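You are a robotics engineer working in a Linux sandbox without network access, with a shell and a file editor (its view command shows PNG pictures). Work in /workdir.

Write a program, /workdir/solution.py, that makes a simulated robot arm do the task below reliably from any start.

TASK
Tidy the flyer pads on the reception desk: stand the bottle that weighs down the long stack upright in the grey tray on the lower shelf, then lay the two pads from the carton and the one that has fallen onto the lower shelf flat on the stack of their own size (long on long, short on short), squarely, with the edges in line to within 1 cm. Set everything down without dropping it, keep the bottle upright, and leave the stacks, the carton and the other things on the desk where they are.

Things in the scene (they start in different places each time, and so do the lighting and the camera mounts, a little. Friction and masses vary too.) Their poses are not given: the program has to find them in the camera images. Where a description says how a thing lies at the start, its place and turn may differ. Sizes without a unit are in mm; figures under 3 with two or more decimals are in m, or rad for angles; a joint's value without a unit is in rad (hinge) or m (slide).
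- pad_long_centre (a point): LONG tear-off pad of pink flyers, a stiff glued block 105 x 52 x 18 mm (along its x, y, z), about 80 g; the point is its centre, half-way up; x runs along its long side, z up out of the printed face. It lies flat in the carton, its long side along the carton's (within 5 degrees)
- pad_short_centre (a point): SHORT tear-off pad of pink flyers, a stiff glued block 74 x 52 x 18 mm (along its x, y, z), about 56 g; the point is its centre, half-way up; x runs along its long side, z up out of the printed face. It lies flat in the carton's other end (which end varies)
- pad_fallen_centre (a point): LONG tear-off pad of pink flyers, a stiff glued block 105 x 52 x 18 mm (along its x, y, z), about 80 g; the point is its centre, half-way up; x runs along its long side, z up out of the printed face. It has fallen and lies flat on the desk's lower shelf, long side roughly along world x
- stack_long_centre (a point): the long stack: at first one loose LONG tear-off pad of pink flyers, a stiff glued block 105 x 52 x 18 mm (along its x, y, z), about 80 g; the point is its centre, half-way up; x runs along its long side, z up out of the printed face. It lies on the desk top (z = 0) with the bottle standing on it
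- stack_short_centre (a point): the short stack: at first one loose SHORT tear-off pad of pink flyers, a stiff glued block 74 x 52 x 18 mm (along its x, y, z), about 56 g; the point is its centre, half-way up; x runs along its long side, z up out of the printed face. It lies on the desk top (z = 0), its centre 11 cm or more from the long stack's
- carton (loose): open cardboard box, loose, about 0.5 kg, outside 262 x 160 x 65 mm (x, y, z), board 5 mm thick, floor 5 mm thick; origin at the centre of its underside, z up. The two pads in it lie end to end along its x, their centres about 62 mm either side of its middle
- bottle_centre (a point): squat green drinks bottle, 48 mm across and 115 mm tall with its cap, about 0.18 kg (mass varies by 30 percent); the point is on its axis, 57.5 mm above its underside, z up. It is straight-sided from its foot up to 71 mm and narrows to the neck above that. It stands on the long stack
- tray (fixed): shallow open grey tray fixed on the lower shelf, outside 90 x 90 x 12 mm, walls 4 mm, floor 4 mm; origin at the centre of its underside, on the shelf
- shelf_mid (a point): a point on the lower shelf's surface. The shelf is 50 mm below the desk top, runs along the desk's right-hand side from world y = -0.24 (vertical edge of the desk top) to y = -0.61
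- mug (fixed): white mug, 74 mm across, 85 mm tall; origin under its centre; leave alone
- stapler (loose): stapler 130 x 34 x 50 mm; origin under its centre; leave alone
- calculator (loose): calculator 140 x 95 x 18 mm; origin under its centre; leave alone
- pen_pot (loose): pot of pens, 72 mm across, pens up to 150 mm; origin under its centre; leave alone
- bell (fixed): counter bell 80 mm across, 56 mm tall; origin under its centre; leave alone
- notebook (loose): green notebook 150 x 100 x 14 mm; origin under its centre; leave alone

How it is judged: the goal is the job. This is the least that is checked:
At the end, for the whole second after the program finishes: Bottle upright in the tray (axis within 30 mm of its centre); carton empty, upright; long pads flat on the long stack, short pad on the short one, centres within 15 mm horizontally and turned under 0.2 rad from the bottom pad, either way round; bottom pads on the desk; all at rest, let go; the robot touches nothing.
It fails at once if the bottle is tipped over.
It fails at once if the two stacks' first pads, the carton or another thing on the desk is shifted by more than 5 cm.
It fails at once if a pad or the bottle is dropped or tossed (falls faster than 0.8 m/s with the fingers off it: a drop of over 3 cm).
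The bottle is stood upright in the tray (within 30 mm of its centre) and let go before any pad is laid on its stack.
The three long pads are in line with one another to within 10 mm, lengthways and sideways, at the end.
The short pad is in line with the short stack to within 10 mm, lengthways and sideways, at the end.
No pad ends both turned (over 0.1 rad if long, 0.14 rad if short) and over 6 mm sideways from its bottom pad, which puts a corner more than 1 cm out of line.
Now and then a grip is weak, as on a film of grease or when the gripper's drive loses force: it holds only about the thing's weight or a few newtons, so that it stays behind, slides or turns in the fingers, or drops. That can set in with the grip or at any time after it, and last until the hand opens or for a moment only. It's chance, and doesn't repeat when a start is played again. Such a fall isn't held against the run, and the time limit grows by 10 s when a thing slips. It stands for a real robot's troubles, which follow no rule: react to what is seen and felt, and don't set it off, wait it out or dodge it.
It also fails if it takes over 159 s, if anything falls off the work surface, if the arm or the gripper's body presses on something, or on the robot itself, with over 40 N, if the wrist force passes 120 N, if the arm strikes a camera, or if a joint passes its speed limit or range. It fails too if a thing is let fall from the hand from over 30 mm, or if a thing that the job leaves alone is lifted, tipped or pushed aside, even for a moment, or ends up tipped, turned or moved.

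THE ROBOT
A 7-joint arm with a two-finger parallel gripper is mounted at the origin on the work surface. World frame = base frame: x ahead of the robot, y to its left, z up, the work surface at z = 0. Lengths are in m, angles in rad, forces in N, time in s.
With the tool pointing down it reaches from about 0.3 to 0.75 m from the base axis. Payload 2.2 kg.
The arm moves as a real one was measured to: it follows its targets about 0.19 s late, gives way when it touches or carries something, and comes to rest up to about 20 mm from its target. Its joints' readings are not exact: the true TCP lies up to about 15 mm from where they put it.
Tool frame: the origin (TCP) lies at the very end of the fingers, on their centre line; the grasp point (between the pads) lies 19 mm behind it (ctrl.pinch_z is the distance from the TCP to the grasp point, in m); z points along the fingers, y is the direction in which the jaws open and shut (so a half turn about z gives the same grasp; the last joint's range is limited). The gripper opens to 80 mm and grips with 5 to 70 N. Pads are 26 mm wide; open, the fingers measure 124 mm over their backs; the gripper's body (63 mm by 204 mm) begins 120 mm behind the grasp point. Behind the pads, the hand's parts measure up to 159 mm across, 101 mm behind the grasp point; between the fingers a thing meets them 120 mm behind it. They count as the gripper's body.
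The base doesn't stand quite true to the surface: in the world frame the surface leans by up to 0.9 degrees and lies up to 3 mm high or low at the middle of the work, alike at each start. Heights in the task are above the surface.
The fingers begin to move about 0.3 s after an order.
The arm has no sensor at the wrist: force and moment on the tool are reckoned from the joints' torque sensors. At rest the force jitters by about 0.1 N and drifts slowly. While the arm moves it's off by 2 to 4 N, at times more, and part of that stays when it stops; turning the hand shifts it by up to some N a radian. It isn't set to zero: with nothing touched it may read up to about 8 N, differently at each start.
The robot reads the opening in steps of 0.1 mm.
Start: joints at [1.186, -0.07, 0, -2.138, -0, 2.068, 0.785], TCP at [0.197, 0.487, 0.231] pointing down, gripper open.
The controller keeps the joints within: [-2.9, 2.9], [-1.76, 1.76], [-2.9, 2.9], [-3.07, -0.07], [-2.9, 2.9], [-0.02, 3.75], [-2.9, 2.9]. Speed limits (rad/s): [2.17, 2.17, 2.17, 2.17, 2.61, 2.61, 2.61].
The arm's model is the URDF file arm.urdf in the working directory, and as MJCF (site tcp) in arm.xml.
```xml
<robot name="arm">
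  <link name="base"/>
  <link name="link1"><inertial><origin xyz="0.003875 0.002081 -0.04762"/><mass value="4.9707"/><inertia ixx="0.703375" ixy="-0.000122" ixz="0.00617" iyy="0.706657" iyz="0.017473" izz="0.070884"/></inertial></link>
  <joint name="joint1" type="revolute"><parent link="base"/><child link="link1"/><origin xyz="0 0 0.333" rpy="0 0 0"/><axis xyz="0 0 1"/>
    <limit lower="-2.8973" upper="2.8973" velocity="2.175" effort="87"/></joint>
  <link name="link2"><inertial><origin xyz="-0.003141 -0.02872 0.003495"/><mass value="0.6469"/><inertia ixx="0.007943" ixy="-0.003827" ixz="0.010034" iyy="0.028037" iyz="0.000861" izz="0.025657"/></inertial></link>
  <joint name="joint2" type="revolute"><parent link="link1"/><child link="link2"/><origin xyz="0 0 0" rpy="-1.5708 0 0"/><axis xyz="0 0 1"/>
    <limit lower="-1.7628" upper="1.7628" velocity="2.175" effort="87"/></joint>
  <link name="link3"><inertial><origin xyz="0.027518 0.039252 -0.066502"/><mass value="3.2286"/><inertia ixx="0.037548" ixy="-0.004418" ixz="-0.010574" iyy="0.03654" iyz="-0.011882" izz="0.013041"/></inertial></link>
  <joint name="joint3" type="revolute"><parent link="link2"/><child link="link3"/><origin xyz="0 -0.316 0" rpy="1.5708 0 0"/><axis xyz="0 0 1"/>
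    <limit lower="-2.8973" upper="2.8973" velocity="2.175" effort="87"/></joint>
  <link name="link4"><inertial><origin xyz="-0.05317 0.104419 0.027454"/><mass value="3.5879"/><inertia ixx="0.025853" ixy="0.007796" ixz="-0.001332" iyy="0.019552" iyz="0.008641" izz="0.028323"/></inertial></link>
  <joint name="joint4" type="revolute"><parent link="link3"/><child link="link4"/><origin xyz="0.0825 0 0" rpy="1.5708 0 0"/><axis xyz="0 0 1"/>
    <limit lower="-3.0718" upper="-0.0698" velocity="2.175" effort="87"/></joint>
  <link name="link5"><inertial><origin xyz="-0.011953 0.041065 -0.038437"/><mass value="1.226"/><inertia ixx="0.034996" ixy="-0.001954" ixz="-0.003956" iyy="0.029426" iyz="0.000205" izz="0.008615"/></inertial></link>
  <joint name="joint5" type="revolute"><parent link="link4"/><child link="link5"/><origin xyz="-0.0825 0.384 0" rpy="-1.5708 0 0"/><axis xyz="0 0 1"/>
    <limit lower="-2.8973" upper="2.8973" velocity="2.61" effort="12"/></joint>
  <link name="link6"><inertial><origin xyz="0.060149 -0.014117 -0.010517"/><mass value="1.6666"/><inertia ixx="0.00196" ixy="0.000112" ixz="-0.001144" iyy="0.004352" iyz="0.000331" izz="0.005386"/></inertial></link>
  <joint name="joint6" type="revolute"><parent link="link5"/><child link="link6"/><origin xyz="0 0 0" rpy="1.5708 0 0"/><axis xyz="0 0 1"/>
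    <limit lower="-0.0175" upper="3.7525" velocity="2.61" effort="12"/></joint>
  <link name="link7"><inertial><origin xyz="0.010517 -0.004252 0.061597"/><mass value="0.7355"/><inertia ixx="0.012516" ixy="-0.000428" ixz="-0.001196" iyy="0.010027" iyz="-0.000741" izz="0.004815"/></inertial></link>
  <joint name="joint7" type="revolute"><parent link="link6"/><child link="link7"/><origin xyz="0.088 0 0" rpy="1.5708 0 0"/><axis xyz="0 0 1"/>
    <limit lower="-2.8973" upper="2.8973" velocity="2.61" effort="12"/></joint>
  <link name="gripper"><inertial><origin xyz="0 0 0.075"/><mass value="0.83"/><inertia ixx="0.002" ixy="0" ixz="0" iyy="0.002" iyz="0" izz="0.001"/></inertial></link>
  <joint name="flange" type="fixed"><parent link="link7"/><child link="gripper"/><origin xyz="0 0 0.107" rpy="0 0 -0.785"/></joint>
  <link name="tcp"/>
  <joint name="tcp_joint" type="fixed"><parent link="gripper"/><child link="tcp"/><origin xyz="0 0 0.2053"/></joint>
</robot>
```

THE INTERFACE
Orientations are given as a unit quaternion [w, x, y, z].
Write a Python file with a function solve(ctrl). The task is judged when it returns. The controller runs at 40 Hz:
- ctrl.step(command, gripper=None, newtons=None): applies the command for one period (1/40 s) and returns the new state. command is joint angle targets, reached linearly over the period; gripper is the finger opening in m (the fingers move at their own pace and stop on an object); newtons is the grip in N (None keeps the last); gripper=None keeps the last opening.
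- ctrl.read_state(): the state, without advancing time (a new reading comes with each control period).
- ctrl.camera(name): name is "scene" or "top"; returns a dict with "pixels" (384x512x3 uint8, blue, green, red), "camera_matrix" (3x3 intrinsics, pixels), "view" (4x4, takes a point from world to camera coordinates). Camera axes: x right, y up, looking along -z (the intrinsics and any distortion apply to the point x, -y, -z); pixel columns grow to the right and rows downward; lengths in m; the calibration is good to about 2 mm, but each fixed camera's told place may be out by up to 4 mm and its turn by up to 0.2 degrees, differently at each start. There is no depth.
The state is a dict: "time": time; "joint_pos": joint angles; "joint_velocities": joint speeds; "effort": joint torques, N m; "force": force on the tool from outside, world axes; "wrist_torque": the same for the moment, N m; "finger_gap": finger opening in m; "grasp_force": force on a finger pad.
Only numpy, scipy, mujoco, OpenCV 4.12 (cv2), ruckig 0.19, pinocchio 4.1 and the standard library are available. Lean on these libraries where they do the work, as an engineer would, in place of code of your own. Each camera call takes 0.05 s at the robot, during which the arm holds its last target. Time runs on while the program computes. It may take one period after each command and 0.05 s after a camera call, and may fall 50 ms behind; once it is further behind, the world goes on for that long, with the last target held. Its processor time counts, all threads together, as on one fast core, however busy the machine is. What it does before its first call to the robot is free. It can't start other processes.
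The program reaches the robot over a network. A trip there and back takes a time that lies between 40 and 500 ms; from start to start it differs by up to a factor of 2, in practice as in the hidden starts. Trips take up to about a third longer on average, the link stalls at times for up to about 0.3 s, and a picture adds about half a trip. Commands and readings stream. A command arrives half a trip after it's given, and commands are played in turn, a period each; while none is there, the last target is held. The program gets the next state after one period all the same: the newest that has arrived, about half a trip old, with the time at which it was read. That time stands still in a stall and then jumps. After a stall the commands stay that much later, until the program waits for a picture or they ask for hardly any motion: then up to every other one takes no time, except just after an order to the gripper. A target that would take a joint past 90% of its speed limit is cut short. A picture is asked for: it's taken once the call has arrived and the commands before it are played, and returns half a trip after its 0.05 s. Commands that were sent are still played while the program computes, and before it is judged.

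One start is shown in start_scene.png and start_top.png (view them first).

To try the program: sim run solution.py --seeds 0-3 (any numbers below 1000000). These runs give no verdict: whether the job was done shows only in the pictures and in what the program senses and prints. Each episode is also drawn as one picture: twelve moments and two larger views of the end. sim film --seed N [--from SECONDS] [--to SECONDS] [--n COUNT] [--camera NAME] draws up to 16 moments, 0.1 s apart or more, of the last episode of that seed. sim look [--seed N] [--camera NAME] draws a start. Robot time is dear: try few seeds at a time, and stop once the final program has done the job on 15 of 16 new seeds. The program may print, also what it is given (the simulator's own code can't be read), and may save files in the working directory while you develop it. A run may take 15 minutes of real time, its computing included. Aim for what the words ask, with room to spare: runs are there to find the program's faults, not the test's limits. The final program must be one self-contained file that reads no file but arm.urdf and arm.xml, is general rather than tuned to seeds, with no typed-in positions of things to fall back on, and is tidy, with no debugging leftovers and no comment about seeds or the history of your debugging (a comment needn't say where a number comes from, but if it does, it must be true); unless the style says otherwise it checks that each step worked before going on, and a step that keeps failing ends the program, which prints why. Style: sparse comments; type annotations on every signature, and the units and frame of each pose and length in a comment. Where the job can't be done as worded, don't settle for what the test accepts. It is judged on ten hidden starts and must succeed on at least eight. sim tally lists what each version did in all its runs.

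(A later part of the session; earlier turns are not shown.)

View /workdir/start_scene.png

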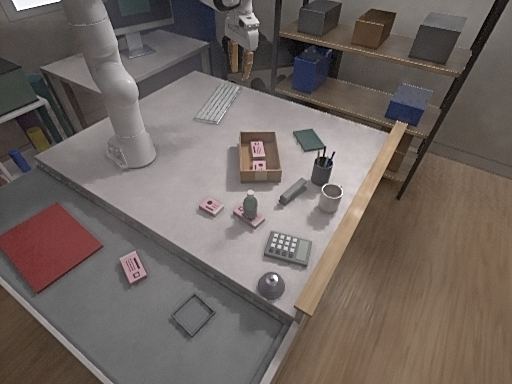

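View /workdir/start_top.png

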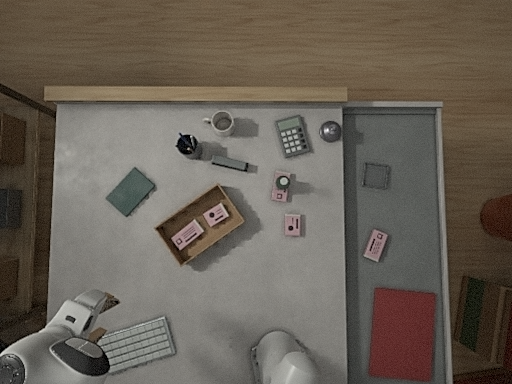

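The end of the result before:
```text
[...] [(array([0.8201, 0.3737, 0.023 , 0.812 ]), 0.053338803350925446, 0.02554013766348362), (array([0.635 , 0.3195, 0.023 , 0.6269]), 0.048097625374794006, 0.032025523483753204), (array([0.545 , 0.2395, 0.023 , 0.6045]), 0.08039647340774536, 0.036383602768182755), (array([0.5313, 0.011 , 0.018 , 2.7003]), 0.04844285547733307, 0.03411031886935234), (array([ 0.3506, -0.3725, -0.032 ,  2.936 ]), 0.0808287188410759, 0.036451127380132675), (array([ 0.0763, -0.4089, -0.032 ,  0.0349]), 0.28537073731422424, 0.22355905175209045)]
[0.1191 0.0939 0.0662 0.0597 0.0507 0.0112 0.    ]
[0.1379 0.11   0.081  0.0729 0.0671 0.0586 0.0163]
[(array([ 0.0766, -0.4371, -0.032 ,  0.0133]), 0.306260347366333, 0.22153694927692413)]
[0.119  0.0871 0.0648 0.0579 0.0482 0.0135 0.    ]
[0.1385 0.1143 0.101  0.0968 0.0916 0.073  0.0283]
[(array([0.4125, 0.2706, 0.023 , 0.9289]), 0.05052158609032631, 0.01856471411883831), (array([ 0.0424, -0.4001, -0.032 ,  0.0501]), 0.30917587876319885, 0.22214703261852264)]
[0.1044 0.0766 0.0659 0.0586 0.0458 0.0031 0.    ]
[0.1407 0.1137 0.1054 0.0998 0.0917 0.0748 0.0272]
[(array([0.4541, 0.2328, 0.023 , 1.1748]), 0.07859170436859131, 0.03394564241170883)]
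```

```bash
cd /workdir; rm -f /tmp/[abc].png; python - <<'E'
s=open('dev/vis0.py').read()
s=s.replace("""(0,0),1);b,g,r=cv2.split(im)
""","""(0,0),1);wb=np.median(ortho(c,0,.25,.6,-.2,.5,.01).reshape(-1,3),0);im*=wb.mean()/wb;b,g,r=cv2.split(im)
""").replace("m>.065","m>.042").replace("b>.65*r","b>.68*r")
open('dev/vis0.py','w').write(s)
E
python dev/vis0.py && python -c "
import cv2,numpy as np
a=cv2.imread('/tmp/a.png');b=cv2.imread('/tmp/b.png');a=cv2.resize(a,None,fx=.5,fy=.5)
H=max(len(a),len(b));p=lambda x:np.pad(x,((0,H-len(x)),(0,0),(0,0)))
cv2.imwrite('/tmp/c.png',np.hstack([p(a),p(b)]))"
```

View /tmp/c.png

```text
[36, 36]
```

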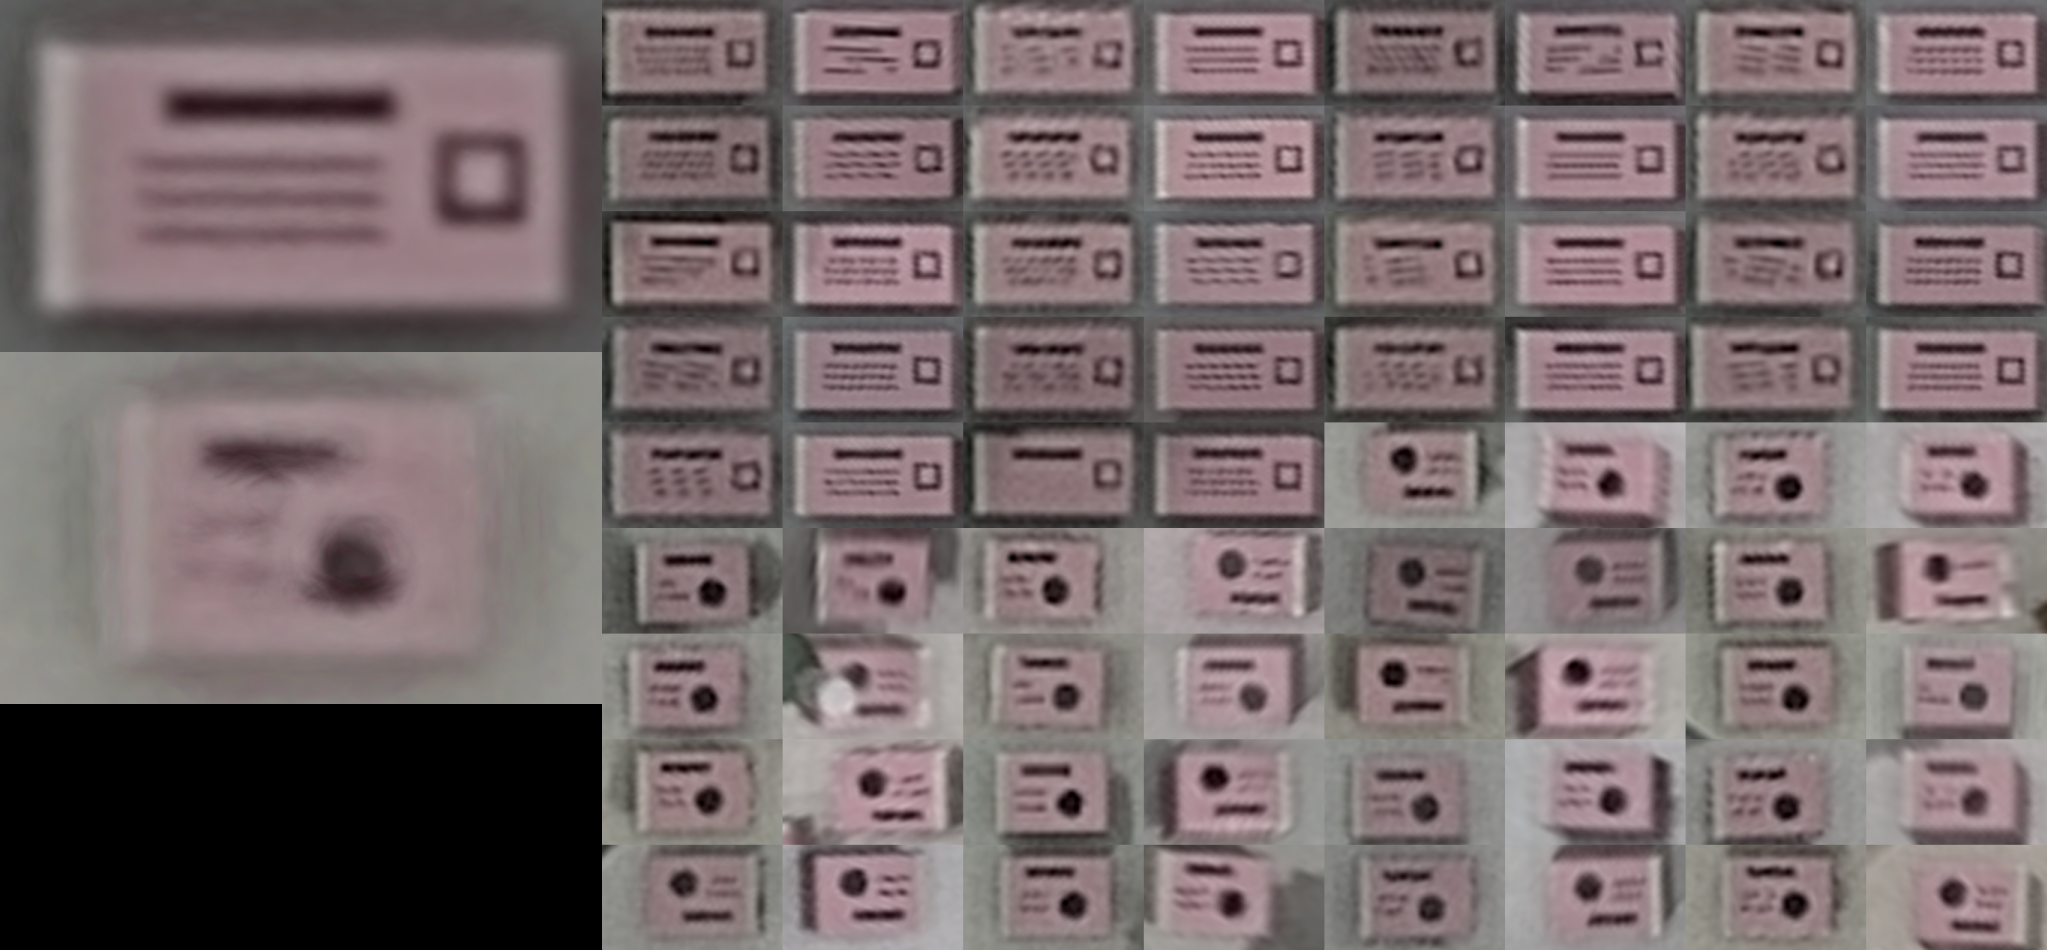

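```bash
cd /workdir; mkdir -p dev/src; cat > dev/src/a_head.py <<'E'
"""Tidy the flyer pads: stand the bottle in the tray, then lay each loose pad on its stack.

Lengths are in m, angles in rad, forces in N and times in s. Unless a comment says otherwise,
poses and points are in the desk frame: the world frame levelled so that the desk top is z = 0.
A pad's pose is at the centre of its printed face, the bottle's at the centre of its foot, the
carton's at the centre of its underside and the tool's at the TCP.
"""

from __future__ import annotations

from dataclasses import dataclass, field
from itertools import product
from typing import Any, Callable, Sequence

import cv2
import numpy as np
import pinocchio as pin
from scipy.optimize import least_squares
from scipy.special import expit

Array = np.ndarray
Pose = pin.SE3
Face = tuple[str, Array]  # name of a colour; corners of a convex patch, m, in the thing's frame

# Sizes of the things, m.
LONG, SHORT, PAD_WIDTH, PAD_HEIGHT = 0.105, 0.074, 0.052, 0.018
BOTTLE_RADIUS, BOTTLE_HEIGHT = 0.024, 0.115
CARTON_LENGTH, CARTON_WIDTH, CARTON_HEIGHT, BOARD = 0.262, 0.160, 0.065, 0.005
TRAY_SIZE, TRAY_FLOOR = 0.090, 0.004
# The shelf's level and the y of its two edges, m, desk frame.
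SHELF_Z, DESK_EDGE_Y, SHELF_EDGE_Y = -0.050, -0.24, -0.61
# The part of the desk and shelf that is searched: (x, y) of two corners, m, desk frame.
AREA_MIN, AREA_MAX = np.array([0.20, SHELF_EDGE_Y]), np.array([0.80, 0.62])

X, Y, Z, ROLL, PITCH, YAW = range(6)


class StepFailed(Exception):
    """A step did not work; the scene has to be looked at again."""


class GiveUp(Exception):
    """The job cannot be finished."""


# ---------------------------------------------------------------- geometry


def flat_pose(x: float, y: float, z: float, yaw: float = 0.0) -> Pose:
    return Pose(pin.rpy.rpyToMatrix(0.0, 0.0, float(yaw)), np.array([x, y, z], float))


def twist(values: Array) -> Pose:
    """Pose from a shift (m) and a rotation vector (rad)."""
    return Pose(pin.exp3(np.array(values[3:], float)), np.array(values[:3], float))


def shifted(pose: Pose, x: float = 0.0, y: float = 0.0, z: float = 0.0) -> Pose:
    """The pose moved along the desk's axes, m."""
    return flat_pose(x, y, z) * pose


def at_height(pose: Pose, z: float) -> Pose:
    return shifted(pose, z=z - pose.translation[Z])


def yaw_of(pose: Pose) -> float:
    return float(np.arctan2(pose.rotation[1, 0], pose.rotation[0, 0]))


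def tilt_of(pose: Pose) -> float:
    return float(np.arccos(np.clip(pose.rotation[2, 2], -1.0, 1.0)))


def levelled(pose: Pose, z: float) -> Pose:
    return flat_pose(*pose.translation[:2], z, yaw_of(pose))


def spacing(a: Pose, b: Pose) -> float:
    """Horizontal distance, m."""
    return float(np.linalg.norm((a.translation - b.translation)[:2]))


def wrap_half_turn(angle: float) -> float:
    return (angle + np.pi / 2) % np.pi - np.pi / 2


def apply(pose: Pose, points: Array) -> Array:
    return points @ pose.rotation.T + pose.translation


def block(xs: Sequence[float], ys: Sequence[float], zs: Sequence[float] = (0.0,)) -> Array:
    return np.array(list(product(xs, ys, zs)), float)


def ring(radius: float, z: float, x: float = 0.0, y: float = 0.0) -> Array:
    angles = np.linspace(0, 2 * np.pi, 14, endpoint=False)
    return np.c_[x + radius * np.cos(angles), y + radius * np.sin(angles), np.full(14, z)]


# ---------------------------------------------------------------- how the things look
# Faces are listed front to back, in m, in each thing's own frame.


def pad_print(length: float) -> list[Face]:
    half = PAD_WIDTH / 2
    if length == LONG:
        faces = [("paper", block((0.031, 0.041), (-0.005, 0.005))),
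                 ("ink", block((0.027, 0.045), (-0.009, 0.009))),
                 ("ink", block((-0.027, 0.019), (0.011, 0.017)))]
        faces += [("text", block((-0.033, 0.017), (y - 0.001, y + 0.001)))
                  for y in (0.002, -0.005, -0.012)]
    else:
        faces = [("ink", ring(0.009, 0.0, 0.012, -0.006)),
                 ("ink", block((-0.020, 0.010), (0.012, 0.018)))]
        faces += [("text", block((-0.023, -0.003), (y - 0.001, y + 0.001)))
                  for y in (0.000, -0.009)]
    return faces + [("glue", block((-length / 2, 0.006 - length / 2), (-half, half))),
                    ("paper", block((-length / 2, length / 2), (-half, half)))]


def pad_body(length: float) -> Array:
    return block((-length / 2, length / 2), (-PAD_WIDTH / 2, PAD_WIDTH / 2), (-PAD_HEIGHT, 0.0))


def pad_faces(length: float, eye: Array) -> list[Face]:
    """The pad as seen from `eye` (m, pad frame)."""
    body = pad_body(length)
    end = body[(body[:, X] * eye[X] > 0) | (body[:, Z] == 0)]
    return pad_print(length) + [("end", end), ("side", body)]


def bottle_faces(eye: Array) -> list[Face]:
    """The bottle as seen from `eye` (m, bottle frame)."""
    radius = BOTTLE_RADIUS
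    return [("lid", ring(0.0135, BOTTLE_HEIGHT)),
            ("cap", np.r_[ring(0.0135, BOTTLE_HEIGHT), ring(0.0135, 0.102)]),
            ("shoulder", np.r_[ring(0.012, 0.097), ring(0.021, 0.084), ring(radius, 0.071)]),
            ("glass", np.r_[ring(radius, 0.071), ring(radius, 0.052)]),
            ("label", np.r_[ring(radius, 0.071), ring(radius, 0.014)]),
            ("foot", np.r_[ring(radius, 0.071), ring(radius, 0.0)])]


def bottle_body() -> Array:
    return np.r_[ring(BOTTLE_RADIUS, 0.0), ring(BOTTLE_RADIUS, 0.08), ring(0.014, BOTTLE_HEIGHT)]


# A finger's thickness against the distance from its end, and its half width, m.
FINGER_PROFILE = np.array([[0.0, 0.001], [0.080, 0.031], [0.139, 0.040]])
FINGER_HALF_WIDTH = 0.013


def finger_body(side: float, gap: float, sections: int = 3) -> Array:
    """Corners of one finger (side = 1 or -1), m, tool frame."""
    across = (-FINGER_HALF_WIDTH, FINGER_HALF_WIDTH)
    return np.vstack([block(across, (side * gap / 2, side * (gap / 2 + thickness)), (-back,))
                      for back, thickness in FINGER_PROFILE[:sections]])


def finger_faces(gap: float, eye: Array) -> list[Face]:
    """The fingers' wedge-shaped ends as seen from `eye` (m, tool frame)."""
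    faces = []
    for side in np.sign(eye[Y]) * np.array([1, -1]):
        wedge = finger_body(side, gap, 2)
        faces += [("ribs", wedge[wedge[:, X] * eye[X] > 0]), (f"finger{side}", wedge)]
    return faces


def hand_solids(tool: Pose, gap: float) -> list[Array]:
    """Convex parts of the hand: the two fingers, the body and the wrist."""
    parts = [finger_body(1, gap), finger_body(-1, gap),
             block((-0.032, 0.032), (-0.102, 0.102), (-0.21, -0.135)),
             block((-0.06, 0.06), (-0.06, 0.06), (-0.45, -0.20))]
    return [apply(tool, part) for part in parts]


def carton_walls(carton: Pose, eye: Array) -> list[Array]:
    """The walls that stand between `eye` and the inside of the carton."""
    x, y, heights = CARTON_LENGTH / 2, CARTON_WIDTH / 2, (0.0, CARTON_HEIGHT)
    ex, ey, _ = carton.actInv(eye)
    walls = []
    if abs(ex) > x:
        walls.append(block(np.sign(ex) * np.array([x - BOARD, x]), (-y, y), heights))
    if abs(ey) > y:
        walls.append(block((-x, x), np.sign(ey) * np.array([y - BOARD, y]), heights))
    return [apply(carton, wall) for wall in walls]


E
cat > dev/src/b_vision.py <<'E'
# ---------------------------------------------------------------- pictures and model fitting

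MAP_STEP = 0.002  # side of a cell in a rectified picture, m


class Camera:
    def __init__(self, intrinsics: Array, pose: Pose) -> None:
        self.intrinsics, self.pose = intrinsics, pose  # pose: camera frame in the desk frame
        self.eye = pose.translation.copy()
        self.matrix = intrinsics @ np.diag([1.0, -1.0, -1.0]) @ pose.inverse().homogeneous[:3]

    def project(self, points: Array) -> Array:
        image = points @ self.matrix[:, :3].T + self.matrix[:, 3]
        return image[..., :2] / image[..., 2:]

    def lift(self, pixels: Array, z: float) -> Array:
        """Where the pixels' rays meet the level z."""
        rays = np.c_[pixels, np.ones(len(pixels))] @ np.linalg.inv(self.matrix[:, :3]).T
        return self.eye + rays * (z - self.eye[Z]) / rays[:, Z:]

    def slide(self, pose: Pose, z: float) -> Pose:
        """The pose moved along its line of sight to the level z."""
        return Pose(pose.rotation, self.lift(self.project(pose.translation[None]), z)[0])


class Picture:
    """A camera image, white-balanced on the grey desk."""

    def __init__(self, pixels: Array, camera: Camera) -> None:
        self.camera = camera
        image = cv2.GaussianBlur(pixels.astype(np.float32), (0, 0), 0.5)
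        desk = self.rectify(image, flat_pose(0.45, 0.15, 0.0), (0.2, 0.35), 0.01)
        self.image = image * (150 / np.median(desk.reshape(-1, 3), axis=0))
        blue, green, red = cv2.split(cv2.GaussianBlur(self.image, (0, 0), 0.9))
        total = blue + green + red + 30
        self.magenta = (red + blue - 2 * green) / total
        self.orange = (red - blue) / total
        self.grey = self.image.mean(axis=2)

    def rectify(self, image: Array, plane: Pose, half: Sequence[float],
                step: float = MAP_STEP) -> Array:
        """The image on the xy plane of `plane`, within +-half (m); columns run along x."""
        nx, ny = (round(h / step) for h in half)
        cells = np.array([[step, 0, -nx * step], [0, step, -ny * step], [0, 0, 0], [0, 0, 1]])
        return cv2.warpPerspective(image, self.camera.matrix @ plane.homogeneous @ cells,
                                   (2 * nx + 1, 2 * ny + 1),
                                   flags=cv2.INTER_LINEAR | cv2.WARP_INVERSE_MAP)

    def clear_of(self, solids: Sequence[Array]) -> Array:
        """1 where none of the convex solids is in the picture, else 0."""
        mask = np.ones(self.grey.shape, np.uint8)
        for solid in solids:
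            hull = cv2.convexHull(np.round(self.camera.project(solid)).astype(np.int32))
            cv2.fillConvexPoly(mask, hull, 0)
        return cv2.erode(mask, cv2.getStructuringElement(cv2.MORPH_CROSS, (3, 3)))

    def blobs(self, mask: Array, min_area: int) -> list[Array]:
        """Pixels of each patch of the mask that lies over the work area, largest first."""
        count, labels, stats, centres = cv2.connectedComponentsWithStats(mask.astype(np.uint8))
        spots = self.camera.lift(centres[1:], 0.0)[:, :2]
        inside = np.all((spots > AREA_MIN) & (spots < AREA_MAX), axis=1)
        found = [np.argwhere(labels == i)[:, ::-1] for i in range(1, count)
                 if inside[i - 1] and stats[i, cv2.CC_STAT_AREA] >= min_area]
        return sorted(found, key=len, reverse=True)


class Overlay:
    """A model of flat-coloured faces drawn over one picture; the colours are fitted too."""

    EDGE_SOFTNESS = 0.42  # pixels

    def __init__(self, picture: Picture, faces: list[Face], pose: Pose, clear: Array,
                 backdrop: Sequence[Face]) -> None:
        """`backdrop` holds faces that stay put behind the model (m, desk frame)."""
        self.camera = picture.camera
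        placed = [(name, apply(pose, corners)) for name, corners in faces]
        placed += [(f"behind {name}", corners) for name, corners in backdrop]
        hulls = [corners[cv2.convexHull(self.camera.project(corners).astype(np.float32),
                                        returnPoints=False)[:, 0]] for _, corners in placed]
        sizes = [len(hull) for hull in hulls]
        self.starts = np.cumsum([0] + sizes[:-1])
        self.following = np.concatenate([start + np.roll(np.arange(size), -1)
                                         for start, size in zip(self.starts, sizes)])
        self.moving = apply(pose.inverse(), np.vstack(hulls[:len(faces)]))
        self.fixed = np.vstack([np.empty((0, 3))] + hulls[len(faces):])
        names = np.array([name for name, _ in placed])
        self.names = np.unique(names)
        self.colour_of = (self.names[:, None] == names).astype(np.float32)

        outline = self.camera.project(apply(pose, self.moving))
        limit = np.array(clear.shape[::-1]) - 1
        low = np.clip(outline.min(axis=0) - 4, 0, limit - 1).astype(int)
        high = np.clip(outline.max(axis=0) + 5, low + 1, limit).astype(int)
        self.pixels = np.mgrid[low[0]:high[0] + 1, low[1]:high[1] + 1].reshape(2, -1)
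        near = self.depth(pose)[:len(faces)].max(axis=0) > -2.5
        self.pixels = self.pixels[:, near & (clear[self.pixels[1], self.pixels[0]] > 0)]
        self.seen = picture.image[self.pixels[1], self.pixels[0]]
        nodes = 3 * (self.pixels.T - low) / (high - low)
        hats = np.maximum(0, 1 - np.abs(nodes[:, :, None] - np.arange(4)))
        self.ground = (hats[:, 0, :, None] * hats[:, 1, None, :]).reshape(-1, 16).T
        self.weights = np.ones(len(self.seen))

    def depth(self, pose: Pose) -> Array:
        """How far each pixel lies inside each face, pixels."""
        corners = self.camera.project(np.r_[apply(pose, self.moving), self.fixed])
        normals = (corners[self.following] - corners)[:, ::-1] * [-1, 1]
        normals /= np.linalg.norm(normals, axis=1, keepdims=True) + 1e-9
        inside = normals @ self.pixels - np.sum(normals * corners, axis=1, keepdims=True)
        return np.array([edges.min(axis=0) for edges in np.split(inside, self.starts[1:])])

    def shares(self, pose: Pose) -> Array:
        """Share of each colour in each pixel."""
        covered = expit(np.maximum.accumulate(self.depth(pose)) / self.EDGE_SOFTNESS)
        visible = np.diff(covered, axis=0, prepend=0.0)
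        return np.r_[self.colour_of @ visible, self.ground * (1 - covered[-1])].T

    def linearise(self, pose: Pose, nudges: Sequence[Pose]) -> tuple[Array, Array]:
        """Normal equations for the nudges, with the colours eliminated and outliers damped."""
        shares = self.shares(pose)
        weighted = shares.T * self.weights
        solver = np.linalg.solve(weighted @ shares + 1e-2 * np.eye(shares.shape[1]), weighted)
        colours = solver @ self.seen
        residual = self.seen - shares @ colours
        slopes = np.array([(self.shares(pose * nudge) - shares) @ colours for nudge in nudges])
        slopes -= shares @ (solver @ slopes)
        errors = np.mean(residual ** 2, axis=1)
        typical = np.median(errors) + 4
        self.weights = 1 / (1 + errors / (5 * typical))
        # Neighbouring pixels and the three channels share their errors, hence the factor.
        scaled = (slopes * self.weights[:, None]).reshape(len(nudges), -1) / (25 * typical)
        return scaled @ slopes.reshape(len(nudges), -1).T, scaled @ residual.ravel()


def fit_pose(views: Sequence[tuple[Picture, Array]], faces: Callable[[Array], list[Face]],
             start: Pose, freedom: dict[int, float], backdrop: Sequence[Face] = ()) -> Pose:
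    """Refine a pose against (picture, usable pixels) pairs.

    `freedom` gives the axes of `start` that may change and how far (one sigma, m or rad).
    """
    axes = np.eye(6)[list(freedom)] * ([2e-4] * 3 + [4e-3] * 3)
    nudges = [twist(axis) for axis in axes]
    prior = np.diag((axes.sum(axis=1) / list(freedom.values())) ** 2)
    change = np.zeros(len(axes))
    for _ in range(3):
        pose = start * twist(change @ axes)
        overlays = [Overlay(picture, faces(pose.actInv(picture.camera.eye)), pose, clear, backdrop)
                    for picture, clear in views]
        overlays = [overlay for overlay in overlays if len(overlay.seen) > 40]
        if not overlays:
            raise StepFailed("the thing to be measured is hidden")
        for _ in range(4):
            terms = [overlay.linearise(start * twist(change @ axes), nudges)
                     for overlay in overlays]
            step = np.linalg.solve(prior + sum(term[0] for term in terms),
                                   sum(term[1] for term in terms) - prior @ change)
            change += np.clip(1.3 * step, -12, 12)
        if np.abs(step).max() < 0.4:
            break
    return start * twist(change @ axes)


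def print_template(length: float) -> Array:
    """The printed face in grey, less its rim, on the grid of a rectified picture."""
    nx, ny, fine = int(length / 2 / MAP_STEP) - 1, int(PAD_WIDTH / 2 / MAP_STEP) - 1, 9
    canvas = np.ones(((2 * ny + 1) * fine, (2 * nx + 1) * fine), np.float32)
    for name, corners in reversed(pad_print(length)):
        cells = (corners[:, :2] / MAP_STEP + [nx + 0.5, ny + 0.5]) * fine - 0.5
        shade = {"paper": 1.0, "glue": 1.1, "text": 0.4, "ink": 0.2}[name]
        cv2.fillConvexPoly(canvas, cv2.convexHull(np.round(cells).astype(np.int32)), shade)
    small = cv2.resize(canvas, (2 * nx + 1, 2 * ny + 1), interpolation=cv2.INTER_AREA)
    return cv2.GaussianBlur(small, (0, 0), 1.3)


TEMPLATES = {length: print_template(length) for length in (LONG, SHORT)}


def match_print(picture: Picture, clear: Array, length: float, guesses: Sequence[Pose],
                reach: float) -> tuple[float, Pose]:
    """Best correlation of a pad's print within `reach` (m) of the guesses, and its pose."""
    template = TEMPLATES[length]
    cells = round(reach / MAP_STEP)
    half = (np.array(template.shape[::-1]) // 2 + cells) * MAP_STEP
    ones, usable = np.ones_like(template), clear.astype(np.float32)

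    def window_sum(image: Array, kernel: Array) -> Array:
        return cv2.matchTemplate(image, kernel, cv2.TM_CCORR)

    best = (-1.0, guesses[0])
    for guess in guesses:
        mask = picture.rectify(usable, guess, half)
        grey = picture.rectify(picture.grey, guess, half) / 150
        count = window_sum(mask, ones) + 1e-3
        sum_g, sum_t = window_sum(mask * grey, ones), window_sum(mask, template)
        spread_g = window_sum(mask * grey ** 2, ones) - sum_g ** 2 / count
        spread_t = window_sum(mask, template ** 2) - sum_t ** 2 / count
        score = window_sum(mask * grey, template) - sum_g * sum_t / count
        score /= np.sqrt(np.maximum(spread_g, 0.3) * np.maximum(spread_t, 3.0))
        score *= np.minimum(1.0, count / (0.45 * template.size))
        _, peak, _, (column, row) = cv2.minMaxLoc(score)
        if peak > best[0]:
            best = (peak, guess * flat_pose((column - cells) * MAP_STEP,
                                            (row - cells) * MAP_STEP, 0.0))
    return best


E
cat > dev/fing.py <<'E'
import sys;sys.path.insert(0,'dev')
from common import *
exec(open('dev/src/a_head.py').read().replace('from __future__ import annotations','')+open('dev/src/b_vision.py').read())
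from probe1 import fk
import time
def pic(c): return Picture(c['pixels'],Camera(c['camera_matrix'],Pose(np.linalg.inv(c['view']))))
def draw(p,faces,pose,R=40,k=6,c=None):
    u=p.camera.project(pose.translation if c is None else c).astype(int)
    im=cv2.copyMakeBorder(np.clip(p.image,0,255).astype(np.uint8),R,R,R,R,0)[u[1]:u[1]+2*R,u[0]:u[0]+2*R];im=cv2.resize(im,None,fx=k,fy=k,interpolation=cv2.INTER_CUBIC)
    for n,pts in faces:
        v=(p.camera.project(apply(pose,pts))-u+R+.5)*k-.5;cv2.polylines(im,[cv2.convexHull((v*16).astype(np.int32))],True,(0,255,0),1,cv2.LINE_AA,4)
    return im
if __name__=='__main__':
  ims=[];data=[]
  for f,sel in(('p1',[3,5,7,9]),('p2',[2,4,5,6,7,9])):
    log,pics=pickle.load(open(f'dev/data/{f}.pkl','rb'))
    for i in sel:
        n,c,s=pics[i];p=pic(c);T=fk(s['joint_pos']);gap=s['finger_gap']
        hid=[apply(T,block((-.03,.03),(-.1,.1),(-.2,-.085)))]
        clear=p.clear_of(hid)&(np.abs(p.magenta)<.04)
        t=time.time();T2=fit_pose([(p,clear)],lambda e:finger_faces(gap,e),T,{X:.01,Y:.01,Z:.01,YAW:.02,ROLL:.01,PITCH:.01})
        print(f,i,1000*(T2.translation-T.translation),pin.log3(T2.rotation@T.rotation.T),p.camera.project(T2.translation)-p.camera.project(T.translation),round(time.time()-t,3))
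        ims.append(draw(p,finger_faces(gap,T2.actInv(p.camera.eye)),T2,32,7,T2.act(np.array([0,0,-.05]))))
  cv2.imwrite('/tmp/a.png',grid(ims,4))
E
OMP_NUM_THREADS=1 python dev/fing.py
```

View /tmp/a.png

```text
p1 3 [-1.6726 -3.0253  1.6137] [ 0.0017 -0.0031 -0.0337] [-0.8754 -0.1126] 0.029
p1 5 [ 9.4651 -3.5915  2.8734] [0.0125 0.0056 0.0012] [1.5577 1.0308] 0.031
p1 7 [-12.8813  -0.5364  -3.3454] [ 0.0066 -0.0053  0.0014] [-3.0804 -1.1899] 0.028
p1 9 [-9.4864 -1.848  -1.4517] [ 0.0055 -0.0051 -0.0024] [-2.7904 -0.6902] 0.028
p2 2 [-4.4129 -0.1303  2.5366] [ 0.0034 -0.0027 -0.016 ] [-1.09   -0.9368] 0.027
p2 4 [10.2883 -3.0351  9.5133] [0.012  0.0048 0.0115] [ 1.5268 -0.3755] 0.03
p2 5 [3.654  2.0548 6.8213] [-0.0034  0.0091 -0.0507] [ 0.9852 -1.5239] 0.033
p2 6 [-0.5668  6.7165  1.5943] [ 0.0101 -0.0094 -0.0076] [ 1.1027 -1.7346] 0.028
p2 7 [-2.151   4.2636  1.3774] [-0.0012  0.0018 -0.0146] [ 0.2306 -1.3844] 0.016
p2 9 [ 0.5628  1.0541 -0.0457] [-0.0001  0.0004  0.0011] [ 0.3973 -0.1962] 0.009
```

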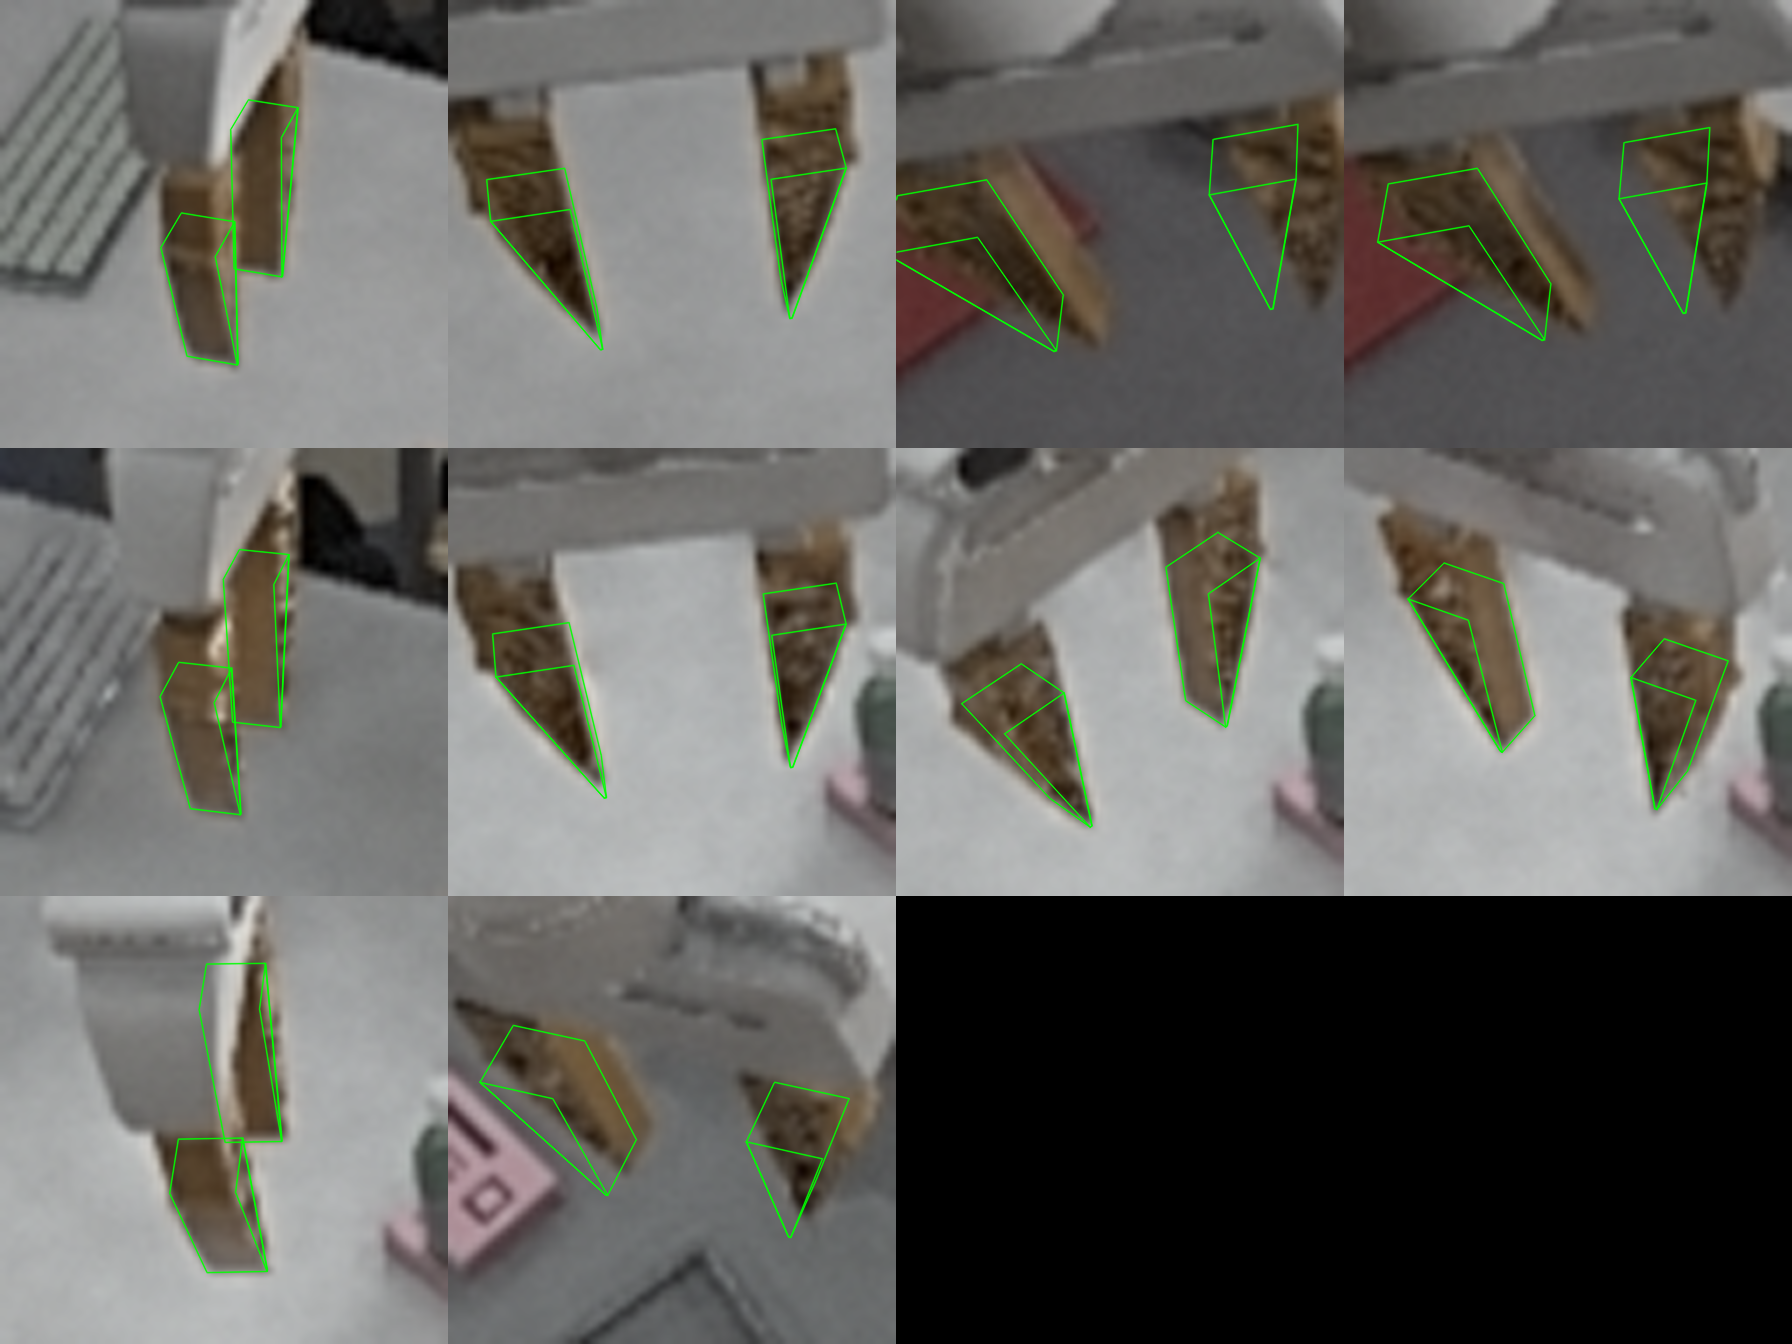

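```bash
cd /workdir; python - <<'E'
s=open('dev/src/a_head.py').read()
a=s.index("# A finger's thickness");b=s.index("def hand_solids")
s=s[:a]+'''# Sections through a finger: distance from its end, thickness and half width, m.
FINGER_SECTIONS = np.array([[0.0, 0.001, 0.011], [0.080, 0.032, 0.013], [0.139, 0.040, 0.013]])


def finger_body(side: float, gap: float) -> Array:
    """Corners of one finger (side = 1 or -1), m, tool frame."""
    return np.vstack([block((-half, half), side * (gap / 2 + np.array([0, thickness])), (-back,))
                      for back, thickness, half in FINGER_SECTIONS])


def finger_faces(gap: float, eye: Array) -> list[Face]:
    """The fingers as seen from `eye` (m, tool frame)."""
    faces = []
    for side in np.sign(eye[Y]) * np.array([1, -1]):
        finger = finger_body(side, gap)
        faces += [("ribs", finger[finger[:, X] * eye[X] > 0]), (f"finger {side}", finger)]
    return faces


'''+s[b:]
open('dev/src/a_head.py','w').write(s)
E
cat > dev/src/c_fing.py <<'E'
def find_fingers(picture: Picture, expected: Pose, gap: float, things: list[Array]) -> Pose | None:
    """The tool's pose, good across the line of sight; `things` are solids to be ignored."""
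    upper_hand = [apply(expected, block((-0.032, 0.032), (-0.102, 0.102), (-0.21, -0.125))),
                  apply(expected, block((-0.013, 0.013), (-0.080, 0.080), (-0.14, -0.080)))]
    clear = picture.clear_of(things + upper_hand)
    outline = np.zeros(clear.shape, np.float32)
    for side in (1, -1):
        corners = picture.camera.project(apply(expected, finger_body(side, gap)))
        cv2.fillConvexPoly(outline, cv2.convexHull(np.round(corners).astype(np.int32)), 1.0)
    near = cv2.dilate(outline, np.ones((11, 11))) * clear
    left, top, width, height = cv2.boundingRect(near.astype(np.uint8))
    reach = 9  # pixels
    if min(left, top) < reach or np.sum(outline * clear) < 100:
        return None
    box = np.s_[top:top + height, left:left + width]
    window = np.s_[top - reach:top + height + reach, left - reach:left + width + reach]
    score = cv2.matchTemplate(np.clip(picture.orange[window], 0.02, 0.14), outline[box],
                              cv2.TM_CCOEFF_NORMED, mask=near[box])
    _, peak, _, spot = cv2.minMaxLoc(np.nan_to_num(score, posinf=0.0))
    if peak < 0.7:
        return None
    pixel = picture.camera.project(expected.translation) + spot - reach
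    start = Pose(expected.rotation, picture.camera.lift(pixel[None], expected.translation[Z])[0])
    return fit_pose([(picture, clear)], lambda eye: finger_faces(gap, eye), start,
                    {X: 0.01, Y: 0.01, Z: 0.01, ROLL: 0.005, PITCH: 0.005})


E
cat > dev/fing2.py <<'E'
exec(open('dev/fing.py').read().split("if __name__")[0]);exec(open('dev/src/c_fing.py').read())
D=[]
for f,sel in(('p1',[3,5,7,9]),('p2',[2,4,5,6,7,9])):
    log,pics=pickle.load(open(f'dev/data/{f}.pkl','rb'))
    for i in sel:
        n,c,s=pics[i];D.append((f,pic(c),fk(s['joint_pos']),s['finger_gap'],s['joint_pos']))
def resid(p,T,gap,T2):
    up=[apply(T, block((-0.032, 0.032), (-0.102, 0.102), (-0.21, -0.125))),apply(T, block((-0.013, 0.013), (-0.080, 0.080), (-0.14, -0.080)))]
    o=Overlay(p,finger_faces(gap,T2.actInv(p.camera.eye)),T2,p.clear_of(up),[]);A=o.shares(T2);r=o.seen-A@np.linalg.lstsq(A,o.seen,rcond=1e-4)[0]
    return np.log(np.mean(r**2))
def cost():
    c=0
    for k in (0,1,3,5,6,7,8):
        f,p,T,gap,q=D[k];T2=find_fingers(p,T,gap,[]);c+=resid(p,T,gap,T2) if T2 is not None else 9
    return c
for rep in range(2):
  for idx,vals in [((0,1),[.0003,.001,.002,.003,.004]),((1,1),[.028,.030,.032,.034,.036]),((0,2),[.007,.009,.011,.013]),((1,2),[.011,.012,.013,.014,.015])]:
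    cs=[]
    for v in vals: FINGER_SECTIONS[idx]=v;cs.append(cost())
    FINGER_SECTIONS[idx]=vals[np.argmin(cs)];print(idx,np.array(cs),FINGER_SECTIONS[idx])
ims=[]
for f,p,T,gap,q in D:
    T2=find_fingers(p,T,gap,[])
    if T2 is None: print('none');continue
    print(f,T.translation,1000*(T2.translation-T.translation),pin.log3(T2.rotation@T.rotation.T),p.camera.project(T2.translation)-p.camera.project(T.translation))
    ims.append(draw(p,finger_faces(gap,T2.actInv(p.camera.eye)),T2,32,7,T2.act(np.array([0,0,-.05]))))
cv2.imwrite('/tmp/a.png',grid(ims,4))
E
OMP_NUM_THREADS=1 python dev/fing2.py
```

View /tmp/a.png

```text
(0, 1) [39.1372 39.3996 39.498  39.6988 39.945 ] 0.0003
(1, 1) [41.0747 39.8948 39.1372 39.134  38.9245] 0.036
(0, 2) [41.196  40.1276 38.9245 33.9543] 0.013
(1, 2) [34.3341 34.5881 33.9543 33.9949 34.2703] 0.013
(0, 1) [33.9543 33.8767 33.8192 33.9745 34.1184] 0.002
(1, 1) [36.7355 35.835  35.1349 34.7069 33.8192] 0.036
(0, 2) [40.76   39.7987 38.6883 33.8192] 0.013
(1, 2) [34.4767 34.1796 33.8192 33.8941 34.0506] 0.013
p1 [0.4206 0.1492 0.2168] [-0.6612 -5.2038  3.1642] [ 0.0015 -0.0004 -0.    ] [-0.9896 -0.1062]
p1 [ 0.4194 -0.1015  0.1963] [ 2.1527  3.4186 -0.9006] [ 0.0031 -0.0026 -0.0001] [ 1.2947 -0.1828]
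none
p1 [ 0.3941 -0.3766  0.0961] [7.8344 5.7762 6.1443] [ 0.0008 -0.0004 -0.    ] [ 2.9631 -1.548 ]
p2 [0.4284 0.2025 0.2451] [-13.4273  11.9111  -6.5633] [0.0001 0.0001 0.    ] [-1.2815 -1.0224]
p2 [ 0.4491 -0.1017  0.1764] [4.8493 2.131  6.7317] [ 0.0042 -0.0029 -0.0001] [ 1.3076 -1.3838]
p2 [ 0.4497 -0.1023  0.1766] [10.4406 -4.5312 15.8307] [ 0.0009 -0.0004 -0.    ] [ 0.945  -1.4971]
p2 [ 0.4488 -0.103   0.1759] [-9.7628 15.1562 -9.9632] [ 0.0028 -0.0008 -0.0001] [ 1.033  -1.8191]
p2 [ 0.4495 -0.1024  0.176 ] [-6.7413  8.5408 -3.6452] [ 0.0001  0.001  -0.    ] [ 0.1756 -1.6076]
p2 [ 0.5166 -0.3627  0.0355] [-1.3952 12.7597 -3.1716] [ 0.0008 -0.0002  0.    ] [ 2.8479 -3.2444]
```

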